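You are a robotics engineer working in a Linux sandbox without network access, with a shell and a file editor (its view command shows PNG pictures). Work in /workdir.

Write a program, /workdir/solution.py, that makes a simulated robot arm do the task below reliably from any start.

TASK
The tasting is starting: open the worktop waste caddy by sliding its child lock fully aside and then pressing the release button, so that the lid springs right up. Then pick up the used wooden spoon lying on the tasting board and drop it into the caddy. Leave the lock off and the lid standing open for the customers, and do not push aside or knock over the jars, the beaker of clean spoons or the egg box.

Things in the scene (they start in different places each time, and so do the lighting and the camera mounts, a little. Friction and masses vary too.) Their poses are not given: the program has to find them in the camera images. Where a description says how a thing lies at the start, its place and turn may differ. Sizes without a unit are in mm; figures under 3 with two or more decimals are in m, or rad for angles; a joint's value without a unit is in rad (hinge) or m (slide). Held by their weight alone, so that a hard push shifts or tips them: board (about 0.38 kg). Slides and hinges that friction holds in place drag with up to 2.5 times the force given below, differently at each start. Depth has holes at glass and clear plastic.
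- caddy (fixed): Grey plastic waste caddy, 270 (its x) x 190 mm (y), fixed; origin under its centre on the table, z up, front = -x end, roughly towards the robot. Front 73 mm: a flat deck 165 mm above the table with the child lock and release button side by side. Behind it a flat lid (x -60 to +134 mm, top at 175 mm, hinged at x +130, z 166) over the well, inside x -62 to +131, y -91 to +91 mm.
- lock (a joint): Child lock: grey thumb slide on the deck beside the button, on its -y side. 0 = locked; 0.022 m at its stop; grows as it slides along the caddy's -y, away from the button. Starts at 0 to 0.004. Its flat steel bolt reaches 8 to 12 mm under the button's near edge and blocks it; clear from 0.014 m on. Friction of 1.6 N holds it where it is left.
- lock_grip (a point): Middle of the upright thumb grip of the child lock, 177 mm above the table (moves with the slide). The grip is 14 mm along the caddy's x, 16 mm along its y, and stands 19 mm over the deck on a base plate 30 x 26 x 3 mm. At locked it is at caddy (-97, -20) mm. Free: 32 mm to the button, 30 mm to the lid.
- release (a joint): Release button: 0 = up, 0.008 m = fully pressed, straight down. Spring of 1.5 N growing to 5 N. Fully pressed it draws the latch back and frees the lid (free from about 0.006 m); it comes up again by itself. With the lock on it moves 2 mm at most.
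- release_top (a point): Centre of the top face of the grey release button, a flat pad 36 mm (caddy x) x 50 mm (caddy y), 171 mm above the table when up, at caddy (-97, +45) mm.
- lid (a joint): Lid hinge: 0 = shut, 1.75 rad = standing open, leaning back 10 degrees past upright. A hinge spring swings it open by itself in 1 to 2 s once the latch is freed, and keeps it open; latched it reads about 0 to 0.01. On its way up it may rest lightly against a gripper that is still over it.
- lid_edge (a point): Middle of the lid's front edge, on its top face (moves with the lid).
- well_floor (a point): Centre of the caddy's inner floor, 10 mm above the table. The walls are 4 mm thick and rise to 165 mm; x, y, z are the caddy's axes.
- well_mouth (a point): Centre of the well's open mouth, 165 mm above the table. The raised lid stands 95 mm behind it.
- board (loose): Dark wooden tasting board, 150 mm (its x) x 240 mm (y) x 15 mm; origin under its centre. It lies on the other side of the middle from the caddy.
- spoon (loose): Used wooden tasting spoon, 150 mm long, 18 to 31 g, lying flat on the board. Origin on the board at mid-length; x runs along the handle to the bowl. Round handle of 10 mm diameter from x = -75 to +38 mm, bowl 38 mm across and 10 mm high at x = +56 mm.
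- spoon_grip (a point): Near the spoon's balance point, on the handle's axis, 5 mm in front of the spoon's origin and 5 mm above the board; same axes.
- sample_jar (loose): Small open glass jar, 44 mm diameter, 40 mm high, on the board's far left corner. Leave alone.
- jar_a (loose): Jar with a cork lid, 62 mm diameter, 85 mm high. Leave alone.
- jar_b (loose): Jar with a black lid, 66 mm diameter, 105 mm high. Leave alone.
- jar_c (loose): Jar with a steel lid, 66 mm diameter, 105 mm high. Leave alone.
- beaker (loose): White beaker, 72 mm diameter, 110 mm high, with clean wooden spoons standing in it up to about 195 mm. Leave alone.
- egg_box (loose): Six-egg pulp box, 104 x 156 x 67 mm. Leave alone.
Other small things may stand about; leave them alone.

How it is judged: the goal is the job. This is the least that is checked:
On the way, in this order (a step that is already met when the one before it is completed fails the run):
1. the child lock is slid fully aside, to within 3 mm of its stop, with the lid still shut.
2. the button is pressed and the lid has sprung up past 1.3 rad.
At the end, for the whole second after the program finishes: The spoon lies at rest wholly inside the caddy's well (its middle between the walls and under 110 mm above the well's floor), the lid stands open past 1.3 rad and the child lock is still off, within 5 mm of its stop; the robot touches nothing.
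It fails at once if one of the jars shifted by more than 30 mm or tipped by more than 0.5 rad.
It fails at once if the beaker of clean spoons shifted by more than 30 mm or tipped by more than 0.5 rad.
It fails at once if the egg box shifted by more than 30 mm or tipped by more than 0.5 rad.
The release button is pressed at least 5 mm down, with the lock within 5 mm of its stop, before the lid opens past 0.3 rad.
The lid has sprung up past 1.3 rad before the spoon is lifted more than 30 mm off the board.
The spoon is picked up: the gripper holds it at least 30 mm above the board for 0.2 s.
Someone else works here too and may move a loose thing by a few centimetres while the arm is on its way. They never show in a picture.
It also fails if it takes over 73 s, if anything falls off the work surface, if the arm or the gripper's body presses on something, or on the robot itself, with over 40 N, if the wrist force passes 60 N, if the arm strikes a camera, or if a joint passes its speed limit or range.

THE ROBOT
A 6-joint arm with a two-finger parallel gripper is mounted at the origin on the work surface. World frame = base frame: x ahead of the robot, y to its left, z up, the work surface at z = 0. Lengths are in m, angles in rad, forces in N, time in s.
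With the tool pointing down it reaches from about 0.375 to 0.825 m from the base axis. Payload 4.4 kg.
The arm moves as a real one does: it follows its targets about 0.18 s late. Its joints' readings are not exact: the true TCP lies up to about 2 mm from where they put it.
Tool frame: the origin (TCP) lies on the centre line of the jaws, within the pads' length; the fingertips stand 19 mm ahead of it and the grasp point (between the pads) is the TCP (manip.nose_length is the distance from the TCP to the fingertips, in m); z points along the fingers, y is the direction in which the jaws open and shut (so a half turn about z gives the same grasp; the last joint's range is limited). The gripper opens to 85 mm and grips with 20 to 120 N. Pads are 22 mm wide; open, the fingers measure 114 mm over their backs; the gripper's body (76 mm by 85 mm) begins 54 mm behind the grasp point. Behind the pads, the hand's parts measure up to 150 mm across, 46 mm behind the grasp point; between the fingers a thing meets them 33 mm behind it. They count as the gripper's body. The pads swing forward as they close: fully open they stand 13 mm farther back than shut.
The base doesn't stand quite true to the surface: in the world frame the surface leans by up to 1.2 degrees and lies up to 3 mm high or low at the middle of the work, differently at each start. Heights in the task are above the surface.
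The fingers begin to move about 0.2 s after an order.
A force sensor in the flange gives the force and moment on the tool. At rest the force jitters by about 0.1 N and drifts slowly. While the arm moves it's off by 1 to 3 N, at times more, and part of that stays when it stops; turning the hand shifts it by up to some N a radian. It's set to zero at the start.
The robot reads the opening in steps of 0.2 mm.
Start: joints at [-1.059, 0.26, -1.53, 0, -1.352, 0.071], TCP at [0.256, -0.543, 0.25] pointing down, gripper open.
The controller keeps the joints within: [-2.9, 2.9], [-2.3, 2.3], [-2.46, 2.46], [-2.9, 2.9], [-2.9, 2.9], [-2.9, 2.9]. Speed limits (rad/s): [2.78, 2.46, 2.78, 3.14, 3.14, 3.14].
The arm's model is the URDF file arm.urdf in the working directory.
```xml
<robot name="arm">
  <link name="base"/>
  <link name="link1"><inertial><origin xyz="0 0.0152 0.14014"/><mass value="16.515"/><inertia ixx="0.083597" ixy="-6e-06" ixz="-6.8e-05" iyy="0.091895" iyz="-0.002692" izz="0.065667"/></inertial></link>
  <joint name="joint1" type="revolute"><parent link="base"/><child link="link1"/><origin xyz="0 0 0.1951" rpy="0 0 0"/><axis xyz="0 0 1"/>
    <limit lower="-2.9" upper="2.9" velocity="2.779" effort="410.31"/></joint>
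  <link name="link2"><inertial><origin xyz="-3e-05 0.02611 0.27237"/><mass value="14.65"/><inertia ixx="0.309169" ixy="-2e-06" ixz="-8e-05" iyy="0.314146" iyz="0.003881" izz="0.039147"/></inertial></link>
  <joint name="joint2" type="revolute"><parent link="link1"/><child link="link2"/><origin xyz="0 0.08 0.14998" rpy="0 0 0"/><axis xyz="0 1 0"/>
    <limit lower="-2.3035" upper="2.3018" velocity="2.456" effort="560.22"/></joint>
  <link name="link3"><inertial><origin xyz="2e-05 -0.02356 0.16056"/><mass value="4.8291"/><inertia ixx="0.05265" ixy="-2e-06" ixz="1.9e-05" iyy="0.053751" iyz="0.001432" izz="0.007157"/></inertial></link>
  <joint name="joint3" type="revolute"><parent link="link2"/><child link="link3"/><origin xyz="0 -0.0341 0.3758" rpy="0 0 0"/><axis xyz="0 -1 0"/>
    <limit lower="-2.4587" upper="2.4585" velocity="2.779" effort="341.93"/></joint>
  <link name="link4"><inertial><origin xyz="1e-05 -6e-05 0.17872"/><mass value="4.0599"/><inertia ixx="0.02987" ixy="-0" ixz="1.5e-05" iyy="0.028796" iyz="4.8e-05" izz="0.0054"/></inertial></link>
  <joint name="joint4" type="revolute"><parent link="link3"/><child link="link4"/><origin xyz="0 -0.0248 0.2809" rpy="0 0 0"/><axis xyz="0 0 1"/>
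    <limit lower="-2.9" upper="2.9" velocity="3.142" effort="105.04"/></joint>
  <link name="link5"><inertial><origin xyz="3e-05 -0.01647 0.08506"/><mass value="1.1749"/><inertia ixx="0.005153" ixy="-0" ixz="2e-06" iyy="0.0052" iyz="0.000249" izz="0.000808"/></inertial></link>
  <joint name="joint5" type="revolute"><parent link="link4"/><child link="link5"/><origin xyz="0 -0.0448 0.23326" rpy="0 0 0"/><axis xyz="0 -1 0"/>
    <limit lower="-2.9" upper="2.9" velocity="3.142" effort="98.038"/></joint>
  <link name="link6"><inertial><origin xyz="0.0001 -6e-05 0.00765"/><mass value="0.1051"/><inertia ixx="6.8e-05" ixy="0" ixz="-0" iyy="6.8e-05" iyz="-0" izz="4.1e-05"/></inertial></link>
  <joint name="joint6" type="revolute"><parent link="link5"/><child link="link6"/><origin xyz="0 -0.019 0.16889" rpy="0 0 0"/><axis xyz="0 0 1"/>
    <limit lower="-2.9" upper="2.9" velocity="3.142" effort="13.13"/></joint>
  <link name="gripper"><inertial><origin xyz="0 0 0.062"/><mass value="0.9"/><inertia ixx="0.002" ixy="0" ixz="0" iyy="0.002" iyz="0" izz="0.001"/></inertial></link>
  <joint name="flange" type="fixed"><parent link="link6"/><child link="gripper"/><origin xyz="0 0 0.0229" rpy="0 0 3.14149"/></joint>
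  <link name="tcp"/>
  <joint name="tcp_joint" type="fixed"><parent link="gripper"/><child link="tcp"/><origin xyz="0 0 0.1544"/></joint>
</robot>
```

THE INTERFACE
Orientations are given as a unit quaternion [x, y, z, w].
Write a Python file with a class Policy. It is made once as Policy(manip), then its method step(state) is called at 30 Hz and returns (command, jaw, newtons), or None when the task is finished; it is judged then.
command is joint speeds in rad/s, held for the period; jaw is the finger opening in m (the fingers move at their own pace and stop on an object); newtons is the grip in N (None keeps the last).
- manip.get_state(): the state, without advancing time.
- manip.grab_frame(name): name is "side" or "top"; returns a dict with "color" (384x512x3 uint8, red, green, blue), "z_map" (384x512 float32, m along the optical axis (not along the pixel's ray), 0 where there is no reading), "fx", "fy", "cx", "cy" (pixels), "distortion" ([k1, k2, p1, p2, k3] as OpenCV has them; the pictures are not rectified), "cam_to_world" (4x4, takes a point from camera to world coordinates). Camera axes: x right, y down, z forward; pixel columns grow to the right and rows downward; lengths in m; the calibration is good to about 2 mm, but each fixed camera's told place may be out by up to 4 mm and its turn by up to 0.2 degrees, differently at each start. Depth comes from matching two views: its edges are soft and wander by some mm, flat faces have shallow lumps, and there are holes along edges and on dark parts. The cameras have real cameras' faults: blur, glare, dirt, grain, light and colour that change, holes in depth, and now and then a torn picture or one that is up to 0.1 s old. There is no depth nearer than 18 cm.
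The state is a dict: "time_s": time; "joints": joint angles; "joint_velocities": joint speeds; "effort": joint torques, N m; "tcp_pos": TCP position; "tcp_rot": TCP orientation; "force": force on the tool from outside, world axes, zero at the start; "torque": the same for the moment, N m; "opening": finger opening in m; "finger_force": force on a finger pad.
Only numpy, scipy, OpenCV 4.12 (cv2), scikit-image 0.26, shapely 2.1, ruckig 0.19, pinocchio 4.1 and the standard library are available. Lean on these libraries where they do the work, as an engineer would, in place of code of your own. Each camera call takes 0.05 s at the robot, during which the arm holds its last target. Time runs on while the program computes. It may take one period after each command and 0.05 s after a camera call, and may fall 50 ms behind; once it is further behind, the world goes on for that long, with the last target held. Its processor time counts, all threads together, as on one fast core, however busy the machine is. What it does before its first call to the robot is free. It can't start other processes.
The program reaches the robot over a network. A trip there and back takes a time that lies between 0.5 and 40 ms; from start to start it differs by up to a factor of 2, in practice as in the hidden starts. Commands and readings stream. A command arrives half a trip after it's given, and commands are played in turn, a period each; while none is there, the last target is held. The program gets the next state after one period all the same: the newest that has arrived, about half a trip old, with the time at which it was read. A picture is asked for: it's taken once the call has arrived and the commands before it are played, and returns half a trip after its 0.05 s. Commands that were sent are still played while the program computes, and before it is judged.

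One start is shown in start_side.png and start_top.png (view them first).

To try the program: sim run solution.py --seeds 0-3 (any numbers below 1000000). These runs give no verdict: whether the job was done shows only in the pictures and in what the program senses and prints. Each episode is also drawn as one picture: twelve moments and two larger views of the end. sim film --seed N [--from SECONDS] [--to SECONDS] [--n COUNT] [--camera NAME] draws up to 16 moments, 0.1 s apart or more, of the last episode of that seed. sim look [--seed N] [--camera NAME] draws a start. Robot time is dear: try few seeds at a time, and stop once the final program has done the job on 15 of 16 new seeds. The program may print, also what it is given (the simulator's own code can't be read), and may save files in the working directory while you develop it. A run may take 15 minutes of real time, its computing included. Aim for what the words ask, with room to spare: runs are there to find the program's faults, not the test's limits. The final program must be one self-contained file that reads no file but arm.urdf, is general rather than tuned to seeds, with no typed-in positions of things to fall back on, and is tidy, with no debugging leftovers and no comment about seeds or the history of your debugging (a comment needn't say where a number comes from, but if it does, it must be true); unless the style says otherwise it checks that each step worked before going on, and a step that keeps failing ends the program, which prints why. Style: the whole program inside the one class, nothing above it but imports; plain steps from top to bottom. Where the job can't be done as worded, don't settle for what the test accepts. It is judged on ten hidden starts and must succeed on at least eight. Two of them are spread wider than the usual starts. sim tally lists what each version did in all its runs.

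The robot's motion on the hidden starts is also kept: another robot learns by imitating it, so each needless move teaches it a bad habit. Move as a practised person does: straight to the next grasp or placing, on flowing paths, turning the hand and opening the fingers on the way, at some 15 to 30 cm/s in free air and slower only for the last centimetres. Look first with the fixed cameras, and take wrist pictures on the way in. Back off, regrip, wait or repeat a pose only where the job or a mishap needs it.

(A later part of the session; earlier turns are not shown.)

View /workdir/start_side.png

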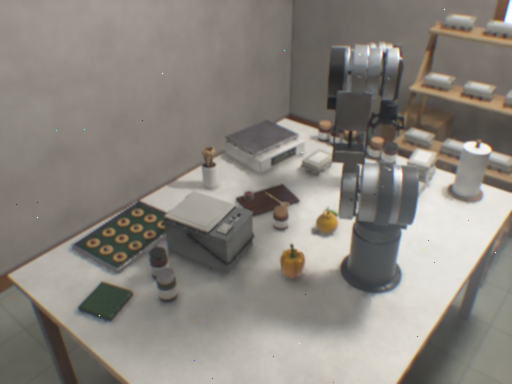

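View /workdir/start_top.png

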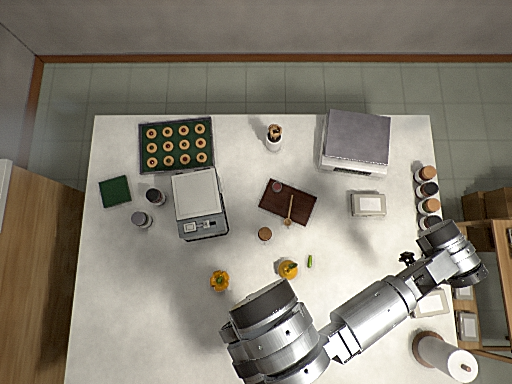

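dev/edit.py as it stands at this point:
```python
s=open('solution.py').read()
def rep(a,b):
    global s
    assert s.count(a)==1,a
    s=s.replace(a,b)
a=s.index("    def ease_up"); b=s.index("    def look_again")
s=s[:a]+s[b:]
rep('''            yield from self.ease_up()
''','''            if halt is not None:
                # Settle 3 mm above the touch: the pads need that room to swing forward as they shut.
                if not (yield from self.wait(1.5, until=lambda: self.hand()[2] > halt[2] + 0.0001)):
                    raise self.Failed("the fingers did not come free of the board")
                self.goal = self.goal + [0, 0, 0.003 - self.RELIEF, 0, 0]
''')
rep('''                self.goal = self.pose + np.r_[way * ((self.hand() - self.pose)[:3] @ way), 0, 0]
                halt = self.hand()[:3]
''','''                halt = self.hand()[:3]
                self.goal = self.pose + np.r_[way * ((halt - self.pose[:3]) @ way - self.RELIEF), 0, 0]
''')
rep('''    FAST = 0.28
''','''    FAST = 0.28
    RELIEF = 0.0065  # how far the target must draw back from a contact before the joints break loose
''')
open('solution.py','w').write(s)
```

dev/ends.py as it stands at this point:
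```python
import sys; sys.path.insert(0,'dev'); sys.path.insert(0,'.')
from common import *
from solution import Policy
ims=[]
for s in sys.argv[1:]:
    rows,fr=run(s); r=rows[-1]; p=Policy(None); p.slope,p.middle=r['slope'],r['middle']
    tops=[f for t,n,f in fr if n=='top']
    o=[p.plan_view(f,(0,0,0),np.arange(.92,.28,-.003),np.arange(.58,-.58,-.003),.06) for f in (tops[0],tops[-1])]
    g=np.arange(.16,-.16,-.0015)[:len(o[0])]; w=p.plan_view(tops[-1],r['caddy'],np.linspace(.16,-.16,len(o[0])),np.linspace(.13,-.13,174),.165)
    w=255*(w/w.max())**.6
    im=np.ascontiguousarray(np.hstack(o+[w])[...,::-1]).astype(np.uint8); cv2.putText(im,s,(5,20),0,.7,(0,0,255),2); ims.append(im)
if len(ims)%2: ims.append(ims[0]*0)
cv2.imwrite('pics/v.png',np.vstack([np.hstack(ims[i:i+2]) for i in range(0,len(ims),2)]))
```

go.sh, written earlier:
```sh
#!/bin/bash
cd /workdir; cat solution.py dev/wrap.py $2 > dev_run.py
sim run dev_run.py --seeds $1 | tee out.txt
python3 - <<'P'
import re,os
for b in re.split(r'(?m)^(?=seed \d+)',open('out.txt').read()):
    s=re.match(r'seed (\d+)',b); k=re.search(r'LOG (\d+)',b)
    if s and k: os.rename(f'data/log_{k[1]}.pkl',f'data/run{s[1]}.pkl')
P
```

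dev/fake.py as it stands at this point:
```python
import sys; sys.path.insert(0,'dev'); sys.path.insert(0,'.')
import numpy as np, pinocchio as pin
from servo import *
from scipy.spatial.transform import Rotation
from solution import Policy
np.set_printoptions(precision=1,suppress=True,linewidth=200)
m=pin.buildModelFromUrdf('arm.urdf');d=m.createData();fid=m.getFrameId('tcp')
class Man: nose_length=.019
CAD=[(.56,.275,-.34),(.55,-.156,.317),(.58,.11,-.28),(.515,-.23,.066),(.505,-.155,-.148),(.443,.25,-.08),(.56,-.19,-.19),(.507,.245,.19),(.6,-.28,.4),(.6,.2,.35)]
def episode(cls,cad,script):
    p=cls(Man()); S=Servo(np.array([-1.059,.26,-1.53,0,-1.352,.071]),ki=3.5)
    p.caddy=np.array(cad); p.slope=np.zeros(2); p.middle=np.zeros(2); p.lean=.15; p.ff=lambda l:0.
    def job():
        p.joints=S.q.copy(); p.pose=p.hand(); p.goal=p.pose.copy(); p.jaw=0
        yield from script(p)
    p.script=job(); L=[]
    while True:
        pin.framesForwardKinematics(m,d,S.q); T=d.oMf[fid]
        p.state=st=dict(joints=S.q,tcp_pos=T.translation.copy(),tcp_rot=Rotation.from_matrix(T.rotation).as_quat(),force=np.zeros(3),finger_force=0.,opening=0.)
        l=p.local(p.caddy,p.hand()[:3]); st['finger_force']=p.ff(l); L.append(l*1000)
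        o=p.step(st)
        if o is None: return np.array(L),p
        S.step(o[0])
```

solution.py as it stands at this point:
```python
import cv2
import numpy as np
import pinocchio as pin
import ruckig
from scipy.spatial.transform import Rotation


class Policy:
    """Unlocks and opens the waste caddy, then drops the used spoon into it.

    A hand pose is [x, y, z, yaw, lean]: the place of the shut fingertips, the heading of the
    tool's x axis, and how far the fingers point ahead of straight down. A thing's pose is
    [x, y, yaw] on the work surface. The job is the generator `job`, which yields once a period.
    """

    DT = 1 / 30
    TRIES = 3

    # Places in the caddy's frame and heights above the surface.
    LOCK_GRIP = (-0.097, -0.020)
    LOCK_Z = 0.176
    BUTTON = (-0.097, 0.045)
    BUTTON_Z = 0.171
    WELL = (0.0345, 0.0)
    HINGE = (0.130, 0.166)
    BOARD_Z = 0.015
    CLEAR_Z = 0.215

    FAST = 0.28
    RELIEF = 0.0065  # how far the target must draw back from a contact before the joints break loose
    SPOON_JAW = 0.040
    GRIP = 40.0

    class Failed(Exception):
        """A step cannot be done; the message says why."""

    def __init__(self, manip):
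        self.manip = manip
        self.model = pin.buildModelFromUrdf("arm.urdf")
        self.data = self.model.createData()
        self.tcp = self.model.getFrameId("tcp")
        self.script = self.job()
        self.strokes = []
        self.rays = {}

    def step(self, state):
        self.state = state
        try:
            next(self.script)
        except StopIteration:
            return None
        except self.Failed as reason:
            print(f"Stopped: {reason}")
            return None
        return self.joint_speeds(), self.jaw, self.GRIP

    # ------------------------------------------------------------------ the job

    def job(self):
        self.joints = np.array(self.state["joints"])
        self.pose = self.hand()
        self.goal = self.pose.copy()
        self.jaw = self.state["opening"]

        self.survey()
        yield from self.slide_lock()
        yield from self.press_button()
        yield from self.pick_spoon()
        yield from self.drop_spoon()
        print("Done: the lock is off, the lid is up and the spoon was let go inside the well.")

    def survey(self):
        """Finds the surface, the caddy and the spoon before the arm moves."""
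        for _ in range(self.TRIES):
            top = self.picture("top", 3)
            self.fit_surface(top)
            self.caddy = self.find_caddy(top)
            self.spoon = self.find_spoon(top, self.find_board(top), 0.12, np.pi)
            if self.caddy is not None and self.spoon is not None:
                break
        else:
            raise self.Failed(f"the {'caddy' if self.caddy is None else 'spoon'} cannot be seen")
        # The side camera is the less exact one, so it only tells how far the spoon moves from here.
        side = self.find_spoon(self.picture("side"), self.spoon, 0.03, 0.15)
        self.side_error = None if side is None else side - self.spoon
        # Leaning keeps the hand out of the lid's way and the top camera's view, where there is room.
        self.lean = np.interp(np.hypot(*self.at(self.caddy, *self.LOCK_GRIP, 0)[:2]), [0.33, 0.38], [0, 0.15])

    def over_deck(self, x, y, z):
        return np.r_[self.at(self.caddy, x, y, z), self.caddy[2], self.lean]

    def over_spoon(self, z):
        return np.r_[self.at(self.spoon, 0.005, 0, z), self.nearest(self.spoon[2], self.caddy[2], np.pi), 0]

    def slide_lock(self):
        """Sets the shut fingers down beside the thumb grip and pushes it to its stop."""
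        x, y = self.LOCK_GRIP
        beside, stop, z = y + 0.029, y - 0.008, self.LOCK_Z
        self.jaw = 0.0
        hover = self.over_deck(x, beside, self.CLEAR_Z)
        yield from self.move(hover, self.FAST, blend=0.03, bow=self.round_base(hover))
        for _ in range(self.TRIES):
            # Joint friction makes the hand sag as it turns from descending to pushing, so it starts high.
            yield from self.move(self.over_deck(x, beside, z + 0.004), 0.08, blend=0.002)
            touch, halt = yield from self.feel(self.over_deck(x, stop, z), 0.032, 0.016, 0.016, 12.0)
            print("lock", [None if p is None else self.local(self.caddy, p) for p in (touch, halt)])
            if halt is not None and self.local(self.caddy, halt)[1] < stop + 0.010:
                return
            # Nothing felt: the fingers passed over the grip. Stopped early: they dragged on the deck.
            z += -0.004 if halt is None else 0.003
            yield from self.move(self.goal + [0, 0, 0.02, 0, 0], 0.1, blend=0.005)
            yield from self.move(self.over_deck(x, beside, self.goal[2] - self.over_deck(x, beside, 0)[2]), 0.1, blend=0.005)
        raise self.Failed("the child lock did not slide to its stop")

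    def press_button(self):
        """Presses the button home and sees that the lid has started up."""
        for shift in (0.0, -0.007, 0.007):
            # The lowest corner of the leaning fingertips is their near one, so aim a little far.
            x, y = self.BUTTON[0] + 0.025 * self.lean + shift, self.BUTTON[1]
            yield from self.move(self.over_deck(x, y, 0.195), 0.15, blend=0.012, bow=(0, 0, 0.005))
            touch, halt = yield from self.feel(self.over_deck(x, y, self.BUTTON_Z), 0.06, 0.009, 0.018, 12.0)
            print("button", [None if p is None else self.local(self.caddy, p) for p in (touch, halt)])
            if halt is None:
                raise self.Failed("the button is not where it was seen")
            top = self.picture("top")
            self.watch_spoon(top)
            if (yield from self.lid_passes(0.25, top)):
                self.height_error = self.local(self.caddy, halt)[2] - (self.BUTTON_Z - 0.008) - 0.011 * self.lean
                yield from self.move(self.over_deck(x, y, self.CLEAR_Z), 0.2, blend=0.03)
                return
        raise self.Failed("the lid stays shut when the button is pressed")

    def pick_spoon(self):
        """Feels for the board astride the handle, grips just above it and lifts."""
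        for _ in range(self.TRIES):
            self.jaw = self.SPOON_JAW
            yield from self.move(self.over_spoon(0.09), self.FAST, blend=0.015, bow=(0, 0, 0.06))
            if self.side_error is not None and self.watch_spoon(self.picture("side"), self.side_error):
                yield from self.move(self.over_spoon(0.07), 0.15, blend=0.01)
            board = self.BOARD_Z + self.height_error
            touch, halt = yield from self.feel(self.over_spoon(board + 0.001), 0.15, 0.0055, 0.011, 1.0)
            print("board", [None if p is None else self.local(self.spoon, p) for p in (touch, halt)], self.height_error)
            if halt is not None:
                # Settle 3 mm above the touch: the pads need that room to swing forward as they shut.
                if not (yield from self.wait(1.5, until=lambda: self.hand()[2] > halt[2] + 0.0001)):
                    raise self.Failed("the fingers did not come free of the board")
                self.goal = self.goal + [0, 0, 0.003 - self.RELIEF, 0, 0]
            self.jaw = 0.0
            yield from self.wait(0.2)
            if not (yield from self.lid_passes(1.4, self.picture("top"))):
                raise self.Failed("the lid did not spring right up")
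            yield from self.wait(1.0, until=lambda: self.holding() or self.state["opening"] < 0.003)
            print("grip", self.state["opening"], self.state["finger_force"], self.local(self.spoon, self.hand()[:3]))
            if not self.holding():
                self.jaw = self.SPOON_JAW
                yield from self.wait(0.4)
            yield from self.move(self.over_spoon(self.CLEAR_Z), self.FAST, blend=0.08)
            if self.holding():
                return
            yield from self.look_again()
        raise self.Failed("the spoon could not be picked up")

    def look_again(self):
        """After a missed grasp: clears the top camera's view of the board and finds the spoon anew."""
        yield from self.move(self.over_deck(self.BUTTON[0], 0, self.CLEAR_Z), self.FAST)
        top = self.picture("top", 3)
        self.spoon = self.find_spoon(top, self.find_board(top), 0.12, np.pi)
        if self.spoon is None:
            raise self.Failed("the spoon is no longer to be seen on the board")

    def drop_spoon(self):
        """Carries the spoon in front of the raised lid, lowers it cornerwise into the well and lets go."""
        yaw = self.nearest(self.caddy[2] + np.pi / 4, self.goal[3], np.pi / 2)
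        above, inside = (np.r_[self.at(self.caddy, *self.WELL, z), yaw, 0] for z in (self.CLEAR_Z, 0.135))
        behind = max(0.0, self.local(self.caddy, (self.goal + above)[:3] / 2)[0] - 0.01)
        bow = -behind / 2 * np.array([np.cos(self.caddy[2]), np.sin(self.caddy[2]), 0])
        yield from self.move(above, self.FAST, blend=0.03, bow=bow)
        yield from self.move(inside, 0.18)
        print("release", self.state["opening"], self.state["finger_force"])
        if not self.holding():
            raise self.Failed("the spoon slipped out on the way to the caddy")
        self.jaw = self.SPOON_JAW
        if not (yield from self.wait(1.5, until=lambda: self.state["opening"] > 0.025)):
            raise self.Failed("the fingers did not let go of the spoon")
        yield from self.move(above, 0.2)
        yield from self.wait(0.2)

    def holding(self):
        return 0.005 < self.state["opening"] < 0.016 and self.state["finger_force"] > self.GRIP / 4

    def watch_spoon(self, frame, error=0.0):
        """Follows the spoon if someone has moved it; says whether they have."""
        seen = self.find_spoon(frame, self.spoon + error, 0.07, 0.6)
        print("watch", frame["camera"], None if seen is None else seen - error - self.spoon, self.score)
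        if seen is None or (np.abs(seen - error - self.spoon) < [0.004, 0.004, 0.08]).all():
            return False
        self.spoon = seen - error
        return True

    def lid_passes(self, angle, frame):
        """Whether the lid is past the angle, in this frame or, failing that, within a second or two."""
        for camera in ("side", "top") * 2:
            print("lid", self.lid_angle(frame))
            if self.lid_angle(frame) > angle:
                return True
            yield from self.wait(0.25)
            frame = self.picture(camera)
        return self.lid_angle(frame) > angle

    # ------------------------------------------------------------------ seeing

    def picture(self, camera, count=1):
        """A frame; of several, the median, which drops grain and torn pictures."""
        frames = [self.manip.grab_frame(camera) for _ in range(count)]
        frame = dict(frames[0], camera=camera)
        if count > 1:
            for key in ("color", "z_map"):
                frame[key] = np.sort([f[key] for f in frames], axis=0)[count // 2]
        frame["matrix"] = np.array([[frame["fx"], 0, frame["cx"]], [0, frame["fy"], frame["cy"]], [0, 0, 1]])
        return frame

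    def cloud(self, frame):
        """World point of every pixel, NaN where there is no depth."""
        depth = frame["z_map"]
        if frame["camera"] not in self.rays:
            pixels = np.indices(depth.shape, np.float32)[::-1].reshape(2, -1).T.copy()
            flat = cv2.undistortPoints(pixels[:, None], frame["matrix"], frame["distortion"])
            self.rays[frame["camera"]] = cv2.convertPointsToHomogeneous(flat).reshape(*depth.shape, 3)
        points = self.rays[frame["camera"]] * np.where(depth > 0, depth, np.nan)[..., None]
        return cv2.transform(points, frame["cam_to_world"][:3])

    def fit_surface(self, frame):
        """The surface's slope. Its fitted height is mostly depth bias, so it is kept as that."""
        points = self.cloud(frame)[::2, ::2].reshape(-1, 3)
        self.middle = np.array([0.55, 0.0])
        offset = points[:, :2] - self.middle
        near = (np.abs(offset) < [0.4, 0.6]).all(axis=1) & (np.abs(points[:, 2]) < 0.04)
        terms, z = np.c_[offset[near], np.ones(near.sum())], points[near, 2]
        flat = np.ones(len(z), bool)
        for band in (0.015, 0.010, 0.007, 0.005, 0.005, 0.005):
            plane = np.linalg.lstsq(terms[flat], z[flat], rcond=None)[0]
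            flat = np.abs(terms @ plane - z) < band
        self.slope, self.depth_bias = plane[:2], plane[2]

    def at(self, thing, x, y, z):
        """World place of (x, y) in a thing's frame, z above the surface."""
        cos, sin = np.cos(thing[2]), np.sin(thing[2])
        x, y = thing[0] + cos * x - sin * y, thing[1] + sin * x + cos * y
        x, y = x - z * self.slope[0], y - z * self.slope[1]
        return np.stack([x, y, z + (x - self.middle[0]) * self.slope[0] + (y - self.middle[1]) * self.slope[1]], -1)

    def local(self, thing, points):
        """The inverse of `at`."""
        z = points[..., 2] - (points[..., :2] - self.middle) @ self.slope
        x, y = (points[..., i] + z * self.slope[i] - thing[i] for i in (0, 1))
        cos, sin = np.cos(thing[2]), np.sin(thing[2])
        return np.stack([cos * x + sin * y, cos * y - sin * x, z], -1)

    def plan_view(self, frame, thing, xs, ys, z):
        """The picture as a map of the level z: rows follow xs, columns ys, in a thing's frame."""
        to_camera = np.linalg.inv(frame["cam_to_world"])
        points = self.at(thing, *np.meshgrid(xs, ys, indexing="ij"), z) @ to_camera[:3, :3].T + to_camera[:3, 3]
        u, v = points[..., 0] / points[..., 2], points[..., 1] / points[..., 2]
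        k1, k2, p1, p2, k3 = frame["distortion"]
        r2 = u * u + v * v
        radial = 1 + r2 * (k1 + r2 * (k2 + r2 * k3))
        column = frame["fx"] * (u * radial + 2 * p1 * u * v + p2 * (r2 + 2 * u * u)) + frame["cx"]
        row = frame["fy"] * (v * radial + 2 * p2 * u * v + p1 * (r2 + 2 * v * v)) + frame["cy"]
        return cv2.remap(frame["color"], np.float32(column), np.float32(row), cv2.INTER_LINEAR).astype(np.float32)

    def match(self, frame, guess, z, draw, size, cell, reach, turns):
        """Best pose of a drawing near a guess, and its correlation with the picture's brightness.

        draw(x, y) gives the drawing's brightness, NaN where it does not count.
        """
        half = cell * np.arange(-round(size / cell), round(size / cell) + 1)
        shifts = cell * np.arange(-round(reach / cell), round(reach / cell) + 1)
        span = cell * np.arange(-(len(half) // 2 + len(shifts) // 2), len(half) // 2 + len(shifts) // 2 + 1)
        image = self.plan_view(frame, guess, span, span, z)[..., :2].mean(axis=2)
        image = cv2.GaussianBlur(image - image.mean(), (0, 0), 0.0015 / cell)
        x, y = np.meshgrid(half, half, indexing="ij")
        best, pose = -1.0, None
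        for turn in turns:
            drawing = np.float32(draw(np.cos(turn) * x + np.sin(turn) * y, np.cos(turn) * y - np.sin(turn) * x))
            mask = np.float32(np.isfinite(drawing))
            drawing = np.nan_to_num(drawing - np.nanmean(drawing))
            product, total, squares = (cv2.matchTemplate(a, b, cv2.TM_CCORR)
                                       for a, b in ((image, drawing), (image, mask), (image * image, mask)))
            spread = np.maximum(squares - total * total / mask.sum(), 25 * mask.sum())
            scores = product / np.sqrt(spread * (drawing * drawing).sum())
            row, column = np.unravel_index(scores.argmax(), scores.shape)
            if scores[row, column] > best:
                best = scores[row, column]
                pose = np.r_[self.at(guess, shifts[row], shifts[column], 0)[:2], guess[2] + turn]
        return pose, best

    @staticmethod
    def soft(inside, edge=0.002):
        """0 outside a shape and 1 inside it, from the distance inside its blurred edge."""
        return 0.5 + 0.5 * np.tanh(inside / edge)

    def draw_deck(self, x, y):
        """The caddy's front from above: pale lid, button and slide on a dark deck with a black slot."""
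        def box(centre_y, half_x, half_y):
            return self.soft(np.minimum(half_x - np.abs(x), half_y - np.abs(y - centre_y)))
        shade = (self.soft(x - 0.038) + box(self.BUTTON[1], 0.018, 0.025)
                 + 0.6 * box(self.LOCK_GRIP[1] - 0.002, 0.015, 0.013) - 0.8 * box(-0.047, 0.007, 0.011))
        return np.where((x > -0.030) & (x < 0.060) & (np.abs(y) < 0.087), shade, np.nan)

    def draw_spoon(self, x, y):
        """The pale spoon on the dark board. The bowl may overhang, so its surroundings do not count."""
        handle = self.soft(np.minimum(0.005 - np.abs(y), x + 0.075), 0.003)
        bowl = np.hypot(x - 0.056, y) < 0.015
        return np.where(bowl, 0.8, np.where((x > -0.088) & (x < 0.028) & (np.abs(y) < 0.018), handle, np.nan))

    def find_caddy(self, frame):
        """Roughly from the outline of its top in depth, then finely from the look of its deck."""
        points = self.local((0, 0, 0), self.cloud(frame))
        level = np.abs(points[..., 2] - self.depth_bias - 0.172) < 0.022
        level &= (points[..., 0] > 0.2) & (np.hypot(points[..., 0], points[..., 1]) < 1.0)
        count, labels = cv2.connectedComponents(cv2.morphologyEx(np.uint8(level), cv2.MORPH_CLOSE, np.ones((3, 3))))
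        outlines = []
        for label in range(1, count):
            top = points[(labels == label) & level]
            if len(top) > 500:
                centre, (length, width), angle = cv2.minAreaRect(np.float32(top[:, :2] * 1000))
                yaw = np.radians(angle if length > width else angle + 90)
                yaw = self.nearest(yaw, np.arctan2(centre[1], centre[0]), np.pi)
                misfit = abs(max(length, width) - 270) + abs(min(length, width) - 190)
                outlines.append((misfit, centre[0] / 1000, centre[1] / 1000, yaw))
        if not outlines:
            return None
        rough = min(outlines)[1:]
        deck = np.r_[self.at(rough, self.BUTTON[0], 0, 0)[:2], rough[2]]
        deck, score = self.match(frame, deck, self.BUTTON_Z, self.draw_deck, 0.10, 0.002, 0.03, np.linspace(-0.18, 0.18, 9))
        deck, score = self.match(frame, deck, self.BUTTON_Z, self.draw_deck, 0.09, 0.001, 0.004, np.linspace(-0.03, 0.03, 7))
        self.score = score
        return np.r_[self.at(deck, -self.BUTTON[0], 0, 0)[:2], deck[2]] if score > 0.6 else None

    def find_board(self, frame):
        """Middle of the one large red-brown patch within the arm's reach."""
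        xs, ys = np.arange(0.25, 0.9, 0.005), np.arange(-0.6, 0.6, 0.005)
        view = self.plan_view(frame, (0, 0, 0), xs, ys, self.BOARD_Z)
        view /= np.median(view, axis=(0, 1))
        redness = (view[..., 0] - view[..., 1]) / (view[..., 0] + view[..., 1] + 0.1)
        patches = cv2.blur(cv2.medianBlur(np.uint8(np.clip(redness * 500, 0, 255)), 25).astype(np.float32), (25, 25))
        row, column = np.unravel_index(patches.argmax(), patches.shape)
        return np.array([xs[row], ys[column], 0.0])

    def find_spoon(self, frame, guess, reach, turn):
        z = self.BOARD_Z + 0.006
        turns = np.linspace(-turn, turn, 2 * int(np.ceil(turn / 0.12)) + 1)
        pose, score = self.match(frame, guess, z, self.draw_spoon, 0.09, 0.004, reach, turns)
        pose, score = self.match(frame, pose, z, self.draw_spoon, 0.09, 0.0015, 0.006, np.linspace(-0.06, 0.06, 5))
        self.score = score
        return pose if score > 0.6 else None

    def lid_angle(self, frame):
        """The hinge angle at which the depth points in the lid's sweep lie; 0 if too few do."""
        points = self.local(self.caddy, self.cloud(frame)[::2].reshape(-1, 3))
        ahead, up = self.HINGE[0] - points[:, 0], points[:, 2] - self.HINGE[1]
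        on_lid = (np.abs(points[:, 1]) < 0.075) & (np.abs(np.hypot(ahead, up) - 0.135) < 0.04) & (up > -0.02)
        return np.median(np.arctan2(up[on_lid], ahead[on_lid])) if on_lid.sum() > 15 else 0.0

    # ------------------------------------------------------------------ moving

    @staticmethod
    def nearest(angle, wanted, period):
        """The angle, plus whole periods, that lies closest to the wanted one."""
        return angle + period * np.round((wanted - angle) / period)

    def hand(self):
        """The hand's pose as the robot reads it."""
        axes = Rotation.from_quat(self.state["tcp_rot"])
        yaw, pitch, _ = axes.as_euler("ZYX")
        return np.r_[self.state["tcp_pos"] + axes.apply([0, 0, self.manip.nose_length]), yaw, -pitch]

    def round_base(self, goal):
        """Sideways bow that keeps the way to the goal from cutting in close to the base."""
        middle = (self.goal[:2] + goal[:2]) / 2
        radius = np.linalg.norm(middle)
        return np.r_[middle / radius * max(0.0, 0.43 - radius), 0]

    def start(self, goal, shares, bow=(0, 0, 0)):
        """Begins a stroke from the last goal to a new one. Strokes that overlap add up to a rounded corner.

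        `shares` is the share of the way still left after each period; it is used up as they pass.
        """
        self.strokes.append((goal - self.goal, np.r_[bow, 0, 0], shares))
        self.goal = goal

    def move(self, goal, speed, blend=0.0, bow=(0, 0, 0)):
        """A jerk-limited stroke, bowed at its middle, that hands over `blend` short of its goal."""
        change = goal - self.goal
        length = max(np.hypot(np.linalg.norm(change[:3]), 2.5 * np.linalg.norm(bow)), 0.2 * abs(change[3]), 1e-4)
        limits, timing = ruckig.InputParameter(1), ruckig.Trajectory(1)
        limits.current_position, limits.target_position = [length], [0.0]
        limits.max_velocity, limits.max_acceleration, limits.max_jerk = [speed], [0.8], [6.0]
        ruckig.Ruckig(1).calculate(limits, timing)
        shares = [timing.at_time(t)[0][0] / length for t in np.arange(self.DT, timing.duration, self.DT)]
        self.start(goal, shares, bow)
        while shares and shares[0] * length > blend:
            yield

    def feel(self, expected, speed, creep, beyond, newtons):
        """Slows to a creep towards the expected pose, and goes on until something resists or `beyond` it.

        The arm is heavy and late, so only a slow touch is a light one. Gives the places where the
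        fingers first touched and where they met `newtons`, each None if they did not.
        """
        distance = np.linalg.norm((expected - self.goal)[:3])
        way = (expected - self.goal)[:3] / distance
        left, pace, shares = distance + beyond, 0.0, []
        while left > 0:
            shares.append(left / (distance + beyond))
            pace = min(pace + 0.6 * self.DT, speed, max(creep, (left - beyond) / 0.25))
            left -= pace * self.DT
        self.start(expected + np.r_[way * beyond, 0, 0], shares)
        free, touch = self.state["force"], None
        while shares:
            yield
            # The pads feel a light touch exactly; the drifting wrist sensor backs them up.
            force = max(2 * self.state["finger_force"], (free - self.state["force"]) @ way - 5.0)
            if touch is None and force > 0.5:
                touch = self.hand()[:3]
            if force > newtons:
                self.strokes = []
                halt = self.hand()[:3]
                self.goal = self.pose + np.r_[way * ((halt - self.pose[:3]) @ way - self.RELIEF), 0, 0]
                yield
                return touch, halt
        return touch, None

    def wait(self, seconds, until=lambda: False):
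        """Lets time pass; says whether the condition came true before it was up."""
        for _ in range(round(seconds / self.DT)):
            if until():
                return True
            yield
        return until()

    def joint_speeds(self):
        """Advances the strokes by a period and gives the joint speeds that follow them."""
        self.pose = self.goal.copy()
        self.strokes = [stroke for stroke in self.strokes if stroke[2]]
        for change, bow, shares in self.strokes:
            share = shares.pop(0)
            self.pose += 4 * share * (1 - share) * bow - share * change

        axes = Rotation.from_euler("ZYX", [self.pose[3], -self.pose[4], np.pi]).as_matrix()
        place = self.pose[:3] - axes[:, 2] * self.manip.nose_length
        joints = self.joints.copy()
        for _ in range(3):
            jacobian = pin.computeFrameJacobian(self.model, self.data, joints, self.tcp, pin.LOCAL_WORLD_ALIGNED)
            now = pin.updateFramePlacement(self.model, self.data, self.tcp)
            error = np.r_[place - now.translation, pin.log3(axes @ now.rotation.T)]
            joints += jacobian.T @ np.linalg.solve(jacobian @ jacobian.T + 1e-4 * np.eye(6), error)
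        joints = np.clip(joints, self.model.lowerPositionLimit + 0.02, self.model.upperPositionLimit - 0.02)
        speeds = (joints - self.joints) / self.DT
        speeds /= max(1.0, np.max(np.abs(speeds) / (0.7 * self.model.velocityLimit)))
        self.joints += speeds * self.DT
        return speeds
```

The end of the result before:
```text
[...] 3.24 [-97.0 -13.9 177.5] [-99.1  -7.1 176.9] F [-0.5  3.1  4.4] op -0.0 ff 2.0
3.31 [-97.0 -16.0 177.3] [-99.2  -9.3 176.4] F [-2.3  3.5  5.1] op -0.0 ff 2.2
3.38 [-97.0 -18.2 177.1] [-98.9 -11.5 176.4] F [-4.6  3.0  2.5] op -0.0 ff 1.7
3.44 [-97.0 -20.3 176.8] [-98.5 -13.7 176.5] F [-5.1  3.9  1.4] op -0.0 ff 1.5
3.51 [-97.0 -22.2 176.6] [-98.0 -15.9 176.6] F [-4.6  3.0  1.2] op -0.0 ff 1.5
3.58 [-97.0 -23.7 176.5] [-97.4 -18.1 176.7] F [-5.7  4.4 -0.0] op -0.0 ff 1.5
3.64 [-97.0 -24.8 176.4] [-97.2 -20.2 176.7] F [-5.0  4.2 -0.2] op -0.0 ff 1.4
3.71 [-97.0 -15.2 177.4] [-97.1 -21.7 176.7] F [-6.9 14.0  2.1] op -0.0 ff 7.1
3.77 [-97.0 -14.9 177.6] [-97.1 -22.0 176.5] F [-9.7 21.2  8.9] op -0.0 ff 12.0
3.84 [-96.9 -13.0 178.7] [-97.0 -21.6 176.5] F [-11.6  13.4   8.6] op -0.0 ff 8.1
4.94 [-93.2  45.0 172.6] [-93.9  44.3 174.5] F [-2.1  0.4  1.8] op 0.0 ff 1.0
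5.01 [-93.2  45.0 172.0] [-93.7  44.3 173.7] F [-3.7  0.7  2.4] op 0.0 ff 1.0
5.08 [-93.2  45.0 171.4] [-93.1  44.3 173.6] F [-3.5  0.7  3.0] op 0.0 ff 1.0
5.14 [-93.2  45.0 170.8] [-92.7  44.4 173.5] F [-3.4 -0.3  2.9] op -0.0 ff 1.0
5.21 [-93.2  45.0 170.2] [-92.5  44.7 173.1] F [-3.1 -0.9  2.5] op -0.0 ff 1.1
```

```bash
cd /workdir; sed -i 's/return np.array(L),p/return np.array(L),p/' dev/fake.py; cat > dev/t3.py <<'E'
from fake import *
import itertools, multiprocessing as mp
def mk(beside,z0,z1,vd,vp,bow):
    def sc(p):
        x=-.097; h=p.over_deck(x,beside,.215)
        yield from p.move(h,.28,blend=.03,bow=p.round_base(h))
        yield from p.move(p.over_deck(x,beside,z0),vd,blend=.002)
        p.ff=lambda l: 60. if l[1]<-.026 else 0.
        st=p.start; p.start=lambda g,s: st(g,s,(0,0,bow))
        yield from p.feel(p.over_deck(x,-.022,z1),vp,.014,.018,8)
    return sc
def ev(a):
    o=[]
    for c in CAD:
        L,p=episode(Policy,c,mk(*a)); i=np.argmax(L[:,2]<186); L2=L[i:]; z=L2[L2[:,1]<-3,2]
        o.append((L2[:,2].min(),z.max(),(np.maximum.accumulate(z)-z).max(),len(L2)/30))
    o=np.array(o); return a,o[:,0].min(),o[:,1].max(),o[:,2].max(),o[:,2].mean(),o[:,3].mean()
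A=[(b,z0,z1,.08,vp,bow) for b in (.012,.016) for z0 in (.178,.180) for z1 in (.177,.178) for vp in (.025,.035) for bow in (0,-.0015,-.003)]
with mp.Pool(4) as P:
    for r in P.map(ev,A): print(r[0],np.array(r[1:]),'span %.1f'%(r[2]-r[1]))
E
OMP_NUM_THREADS=1 python3 dev/t3.py
```

```text
(0.012, 0.178, 0.177, 0.08, 0.025, 0) [173.2 178.8   3.4   1.5   1.9] span 5.6
(0.012, 0.178, 0.177, 0.08, 0.025, -0.0015) [172.4 177.5   4.    1.7   1.9] span 5.1
(0.012, 0.178, 0.177, 0.08, 0.025, -0.003) [170.9 176.3   4.    2.1   1.9] span 5.4
(0.012, 0.178, 0.177, 0.08, 0.035, 0) [172.8 178.9   3.3   1.5   1.6] span 6.1
(0.012, 0.178, 0.177, 0.08, 0.035, -0.0015) [171.9 177.5   4.1   1.8   1.6] span 5.5
(0.012, 0.178, 0.177, 0.08, 0.035, -0.003) [170.5 176.5   4.    2.1   1.6] span 6.0
(0.012, 0.178, 0.178, 0.08, 0.025, 0) [173.4 179.4   2.6   1.3   1.9] span 6.0
(0.012, 0.178, 0.178, 0.08, 0.025, -0.0015) [172.6 178.    3.4   1.3   1.9] span 5.3
(0.012, 0.178, 0.178, 0.08, 0.025, -0.003) [171.8 176.8   3.6   1.7   1.9] span 5.0
(0.012, 0.178, 0.178, 0.08, 0.035, 0) [173.1 179.6   2.8   1.3   1.6] span 6.5
(0.012, 0.178, 0.178, 0.08, 0.035, -0.0015) [172.2 178.1   3.2   1.4   1.6] span 5.9
(0.012, 0.178, 0.178, 0.08, 0.035, -0.003) [171.3 176.9   3.6   1.7   1.6] span 5.6
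(0.012, 0.18, 0.177, 0.08, 0.025, 0) [174.7 179.7   4.6   2.3   1.9] span 5.0
(0.012, 0.18, 0.177, 0.08, 0.025, -0.0015) [173.4 178.5   4.6   2.6   1.9] span 5.2
(0.012, 0.18, 0.177, 0.08, 0.025, -0.003) [171.3 177.2   4.7   2.7   1.9] span 5.9
(0.012, 0.18, 0.177, 0.08, 0.035, 0) [174.2 179.7   4.6   2.3   1.6] span 5.6
(0.012, 0.18, 0.177, 0.08, 0.035, -0.0015) [172.8 178.7   4.6   2.5   1.6] span 5.9
(0.012, 0.18, 0.177, 0.08, 0.035, -0.003) [170.6 177.3   5.5   2.8   1.6] span 6.7
(0.012, 0.18, 0.178, 0.08, 0.025, 0) [175.  180.3   4.3   1.9   1.9] span 5.3
(0.012, 0.18, 0.178, 0.08, 0.025, -0.0015) [174.1 179.    4.3   2.1   1.9] span 4.9
(0.012, 0.18, 0.178, 0.08, 0.025, -0.003) [172.1 177.7   4.2   2.4   1.9] span 5.6
(0.012, 0.18, 0.178, 0.08, 0.035, 0) [174.3 180.3   4.4   1.9   1.6] span 5.9
(0.012, 0.18, 0.178, 0.08, 0.035, -0.0015) [173.7 179.1   4.2   2.1   1.6] span 5.4
(0.012, 0.18, 0.178, 0.08, 0.035, -0.003) [171.6 177.8   4.6   2.4   1.6] span 6.2
(0.016, 0.178, 0.177, 0.08, 0.025, 0) [173.3 178.7   3.    1.4   2.1] span 5.4
(0.016, 0.178, 0.177, 0.08, 0.025, -0.0015) [172.6 177.3   3.4   1.3   2.1] span 4.7
(0.016, 0.178, 0.177, 0.08, 0.025, -0.003) [171.1 175.9   3.2   1.5   2.1] span 4.8
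(0.016, 0.178, 0.177, 0.08, 0.035, 0) [172.9 179.    3.5   1.6   1.7] span 6.1
(0.016, 0.178, 0.177, 0.08, 0.035, -0.0015) [172.1 177.5   4.1   1.5   1.7] span 5.4
(0.016, 0.178, 0.177, 0.08, 0.035, -0.003) [170.6 176.2   4.    1.7   1.7] span 5.6
(0.016, 0.178, 0.178, 0.08, 0.025, 0) [173.5 179.2   2.4   1.2   2.1] span 5.7
(0.016, 0.178, 0.178, 0.08, 0.025, -0.0015) [172.8 177.8   2.8   1.1   2.1] span 5.1
(0.016, 0.178, 0.178, 0.08, 0.025, -0.003) [171.9 176.4   2.7   1.2   2.1] span 4.6
(0.016, 0.178, 0.178, 0.08, 0.035, 0) [173.2 179.6   2.9   1.3   1.7] span 6.4
(0.016, 0.178, 0.178, 0.08, 0.035, -0.0015) [172.3 178.1   3.3   1.2   1.7] span 5.8
(0.016, 0.178, 0.178, 0.08, 0.035, -0.003) [171.4 176.8   3.6   1.4   1.7] span 5.4
(0.016, 0.18, 0.177, 0.08, 0.025, 0) [174.9 179.6   4.2   2.2   2. ] span 4.8
(0.016, 0.18, 0.177, 0.08, 0.025, -0.0015) [173.7 178.2   4.1   2.1   2. ] span 4.5
(0.016, 0.18, 0.177, 0.08, 0.025, -0.003) [171.6 176.8   4.    2.2   2. ] span 5.2
(0.016, 0.18, 0.177, 0.08, 0.035, 0) [174.3 179.8   4.8   2.3   1.7] span 5.5
(0.016, 0.18, 0.177, 0.08, 0.035, -0.0015) [173.1 178.5   4.7   2.2   1.7] span 5.3
(0.016, 0.18, 0.177, 0.08, 0.035, -0.003) [170.9 177.1   4.6   2.4   1.7] span 6.2
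(0.016, 0.18, 0.178, 0.08, 0.025, 0) [175.1 180.2   3.8   1.8   2. ] span 5.0
(0.016, 0.18, 0.178, 0.08, 0.025, -0.0015) [174.3 178.7   3.8   1.7   2. ] span 4.4
(0.016, 0.18, 0.178, 0.08, 0.025, -0.003) [172.3 177.4   3.7   1.8   2. ] span 5.0
(0.016, 0.18, 0.178, 0.08, 0.035, 0) [174.5 180.4   4.4   1.9   1.7] span 5.9
(0.016, 0.18, 0.178, 0.08, 0.035, -0.0015) [173.9 179.    4.3   1.8   1.7] span 5.1
(0.016, 0.18, 0.178, 0.08, 0.035, -0.003) [171.8 177.6   4.2   2.1   1.7] span 5.8
```

```bash
cd /workdir; cat > dev/edit.py <<'PY'
s=open('solution.py').read()
def rep(a,b):
    global s
    assert s.count(a)==1,a
    s=s.replace(a,b)
rep("LOCK_Z = 0.176","LOCK_Z = 0.178")
rep("self.middle = np.array([0.55, 0.0])","self.middle = np.array([0.60, 0.0])")
rep('''        yield from self.slide_lock()
        yield from self.press_button()
''','''        yield from self.reach_caddy()
        yield from self.slide_lock()
        yield from self.press_button()
''')
a=s.index("    def slide_lock"); b=s.index("    def pick_spoon")
s=s[:a]+'''    def reach_caddy(self):
        """Swings over to the gap between lock and button, shutting the fingers on the way."""
        self.jaw = 0.0
        hover = self.over_deck(*self.GAP, self.CLEAR_Z)
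        middle = (self.goal + hover)[:2] / 2
        round_base = middle * max(0.0, 0.43 / np.linalg.norm(middle) - 1)
        yield from self.move(hover, self.FAST, blend=0.03, bow=np.r_[round_base, 0])

    def slide_lock(self):
        """Sets the shut fingers down beside the thumb grip and pushes it to its stop."""
        x, y = self.GAP
        stop, z, first = self.LOCK_GRIP[1] - 0.004, self.LOCK_Z, -np.inf
        for _ in range(self.TRIES):
            yield from self.move(self.over_deck(x, y, z + 0.0005), 0.08, blend=0.002)
            touch, halt, met = yield from self.feel(self.over_deck(x, stop, z), 0.03, 0.014, 0.018, 12.0)
            print("lock", [None if p is None else self.local(self.caddy, p) for p in (touch, halt)], met)
            if touch is not None:
                first = max(first, self.local(self.caddy, touch)[1])
            # The slide has at least 18 mm to go.
            if met and first - self.local(self.caddy, halt)[1] > 0.0155:
                return
            # If nothing stopped the fingers they passed over the grip; otherwise they snagged on the way.
            z += -0.005 if halt is None else 0.0025
            yield from self.move(self.goal + [0, 0, 0.025, 0, 0], 0.1, blend=0.005)
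            yield from self.move(self.over_deck(x, y, 0.2), 0.1, blend=0.005)
        raise self.Failed("the child lock did not slide to its stop")

    def press_button(self):
        """Presses the button home and sees that the lid is on its way up."""
        for shift in (0.0, -0.007, 0.007):
            # The lowest corner of the leaning fingertips is their near one, so aim a little far.
            x, y = self.BUTTON[0] + 0.025 * self.lean + shift, self.BUTTON[1]
            yield from self.move(self.over_deck(x, y, 0.195), 0.15, blend=0.012, bow=(0, 0, 0.005))
            touch, halt, met = yield from self.feel(self.over_deck(x, y, self.BUTTON_Z), 0.06, 0.009, 0.018, 12.0)
            print("button", [None if p is None else self.local(self.caddy, p) for p in (touch, halt)], met)
            top = self.picture("top")
            self.watch_spoon(top)
            if met and touch[2] - halt[2] > 0.004 and (yield from self.lid_passes(0.7, top)):
                # The button's stop also shows how far heights are out.
                self.height_error = self.local(self.caddy, halt)[2] - 0.011 * self.lean - (self.BUTTON_Z - 0.008)
                yield from self.move(self.over_deck(x, y, self.CLEAR_Z), 0.2, blend=0.03)
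                return
            yield from self.move(self.goal + [0, 0, 0.015, 0, 0], 0.1, blend=0.005)
        raise self.Failed("the button does not go down and free the lid")

'''+s[b:]
rep("    LOCK_Z =","    GAP = (-0.097, 0.013)\n    LOCK_Z =")
rep("touch, halt = yield from self.feel(self.over_spoon","touch, halt, met = yield from self.feel(self.over_spoon")
a=s.index("    def round_base"); b=s.index("    def start(")
s=s[:a]+s[b:]
a=s.index("        free, touch = "); b=s.index("    def wait(")
s=s[:a]+'''        free, touch = self.state["force"], None
        while shares:
            yield
            # The pads feel a light touch exactly; the wrist sensor drifts, but knows the direction.
            pads, wrist, place = 2 * self.state["finger_force"], free - self.state["force"], self.hand()[:3]
            met = np.clip(pads, wrist @ way - 5.0, wrist @ way + 3.0) > newtons
            snagged = np.linalg.norm(wrist) > 22.0
            if touch is None and (pads > 0.5 or met):
                touch = place
            if met or snagged:
                self.strokes = []
                self.goal = self.pose + np.r_[way * ((place - self.pose[:3]) @ way - self.RELIEF), 0, 0]
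                yield
                return touch, place, met
        return touch, None, False

'''+s[b:]
rep('''        The arm is heavy and late, so only a slow touch is a light one. Gives the places where the
        fingers first touched and where they met `newtons`, each None if they did not.
''','''        The arm is heavy and late, so only a slow touch is a light one. Gives the place of the first
        touch and the place of the halt (each None if there was none), and whether the halt was for
        `newtons` against the motion, as opposed to a snag across it.
''')
open('solution.py','w').write(s)
PY
python3 dev/edit.py; dev/go.sh 2 dev/peek.py | grep -v "LOG\|drawn";  dev/go.sh 8-13 dev/peek.py | grep -v "LOG\|drawn"; python3 dev/ends.py 2 8 9 10 11 12 13
```

View /workdir/pics/v.png

```text
seed 2: ran (19.99 s, 0.12 s of it while the program computed)
  peaks (forces smoothed over 0.04 s; joint_speed as a share of its limit): {'wrist_N': 24.13, 'joint_speed': 0.32}
  printed:
    lock [array([-0.0957, -0.0121,  0.1792]), array([-0.0959, -0.0316,  0.179 ])] True
    button [array([-0.0926,  0.045 ,  0.1728]), array([-0.0929,  0.0454,  0.1644])] True
    watch top [ 0.0014 -0.0006  0.    ] 0.92460424
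    lid 1.113634369784358
    watch side [0. 0. 0.] 0.9179946
    board [array([ 0.0046, -0.    ,  0.0149]), array([ 0.0046, -0.    ,  0.0149])] -0.00027536735239405696
    lid 1.7464302558694051
    grip 0.007913 38.962483406066895 [ 0.0048 -0.0001  0.0174]
    release 0.007913 39.09533143043518
    Done: the lock is off, the lid is up and the spoon was let go inside the well.
    END 17.28
1 run
seed 8: ran (20.74 s, 0.1 s of it while the program computed)
  peaks (forces smoothed over 0.04 s; joint_speed as a share of its limit): {'wrist_N': 25.47, 'joint_speed': 0.26}
  printed:
    lock [array([-0.0963, -0.0024,  0.1782]), array([-0.0966, -0.0264,  0.1786])] True
    button [array([-0.0925,  0.0449,  0.172 ]), array([-0.0929,  0.0453,  0.1637])] True
    watch top [-0.0002 -0.0015  0.    ] 0.9558619
    lid 1.1629420728591233
    watch side [ 0.0015 -0.0002 -0.03  ] 0.8599321
    board [array([0.0045, 0.0001, 0.0148]), array([0.0045, 0.0001, 0.0148])] -0.0009109421917205818
    lid 1.7366036642762164
    grip 0.007913 38.962785601615906 [ 0.0051 -0.      0.0171]
    release 0.007913 39.003978967666626
    Done: the lock is off, the lid is up and the spoon was let go inside the well.
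    END 18.03
seed 9: ran (18.78 s, 0.12 s of it while the program computed)
  peaks (forces smoothed over 0.04 s; joint_speed as a share of its limit): {'wrist_N': 25.23, 'joint_speed': 0.23}
  printed:
    lock [array([-0.0966, -0.006 ,  0.1787]), array([-0.0964, -0.0276,  0.1786])] True
    button [array([-0.0933,  0.0446,  0.1723]), array([-0.0931,  0.0442,  0.1639])] True
    watch top [0. 0. 0.] 0.9405214
    lid 1.213288080522461
    watch side [0. 0. 0.] 0.9334806
    board [array([ 0.0045, -0.0003,  0.0133]), array([ 0.0045, -0.0003,  0.0133])] -0.0007211854158372388
    lid 1.7280991322259882
    grip 0.007913 38.95754098892212 [ 0.005  -0.0001  0.0155]
    release 0.007913 39.10598695278168
    Done: the lock is off, the lid is up and the spoon was let go inside the well.
    END 16.08
seed 10: ran (20.42 s, 0.11 s of it while the program computed)
  peaks (forces smoothed over 0.04 s; joint_speed as a share of its limit): {'wrist_N': 22.39, 'joint_speed': 0.27}
  printed:
    lock [array([-0.0964, -0.0032,  0.1794]), array([-0.0956, -0.0289,  0.1795])] True
    button [array([-0.0929,  0.0454,  0.1732]), array([-0.0929,  0.0454,  0.165 ])] True
    watch top [ 0.0005 -0.0014  0.    ] 0.9251237
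    lid 1.0498104486123596
    watch side [-0.0014 -0.0005  0.    ] 0.8602947
    board [array([0.0046, 0.0004, 0.0171]), array([0.0046, 0.0004, 0.017 ])] 0.0003732472989786406
    lid 1.7667633745194335
    grip 0.008299 34.2873752117157 [ 0.005  -0.      0.0192]
    release 0.007913 38.98176848888397
    Done: the lock is off, the lid is up and the spoon was let go inside the well.
    END 17.72
seed 11: ran (20.96 s, 0.11 s of it while the program computed)
  peaks (forces smoothed over 0.04 s; joint_speed as a share of its limit): {'wrist_N': 24.12, 'joint_speed': 0.25}
  printed:
    lock [array([-0.0967, -0.0038,  0.1799]), array([-0.096 , -0.0255,  0.1787])] True
    button [array([-0.0931,  0.0454,  0.1703]), array([-0.093 ,  0.0455,  0.162 ])] True
    watch top [ 0.0025 -0.0004  0.    ] 0.9561148
    lid 1.1390310182831191
    watch side [0.   0.   0.03] 0.8497671
    board [array([0.0045, 0.0001, 0.0125]), array([0.0045, 0.0001, 0.0125])] -0.0026416972620329493
    lid 1.767465492547263
    grip 0.008299 34.23340380191803 [0.0048 0.0001 0.0148]
    release 0.007913 39.09393846988678
    Done: the lock is off, the lid is up and the spoon was let go inside the well.
    END 18.25
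seed 12: ran (18.44 s, 0.1 s of it while the program computed)
  peaks (forces smoothed over 0.04 s; joint_speed as a share of its limit): {'wrist_N': 23.31, 'joint_speed': 0.24}
  printed:
    lock [array([-0.0971, -0.0039,  0.178 ]), array([-0.0976, -0.0225,  0.1781])] True
    button [array([-0.0935,  0.0445,  0.1747]), array([-0.0925,  0.045 ,  0.1669])] True
    watch top [0. 0. 0.] 0.9548858
    lid 1.0963529048537328
    watch side [0. 0. 0.] 0.9297528
    board [array([ 0.0048, -0.0004,  0.0155]), array([ 0.0048, -0.0004,  0.0155])] 0.002213858755918896
    lid 1.718442369809025
    grip 0.008299 34.233537912368774 [ 0.0048 -0.0002  0.0181]
    release 0.007913 39.07941162586212
    Done: the lock is off, the lid is up and the spoon was let go inside the well.
    END 15.74
seed 13: ran (18.82 s, 0.08 s of it while the program computed)
  peaks (forces smoothed over 0.04 s; joint_speed as a share of its limit): {'wrist_N': 24.62, 'joint_speed': 0.25}
  printed:
    lock [array([-0.0971, -0.0035,  0.1786]), array([-0.0967, -0.0246,  0.1783])] True
    button [array([-0.0936,  0.0446,  0.1737]), array([-0.0927,  0.0447,  0.1654])] True
    watch top [0. 0. 0.] 0.95438147
    lid 1.1336123806983807
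    watch side [-0.0014  0.0005  0.    ] 0.9536507
    board [array([ 0.0047, -0.0004,  0.0145]), array([ 0.0047, -0.0004,  0.0145])] 0.0007156943864334298
    lid 1.7434211152982715
    grip 0.007913 38.97182285785675 [ 0.0049 -0.0002  0.0169]
    release 0.007913 39.017924666404724
    Done: the lock is off, the lid is up and the spoon was let go inside the well.
    END 16.12
6 run
```

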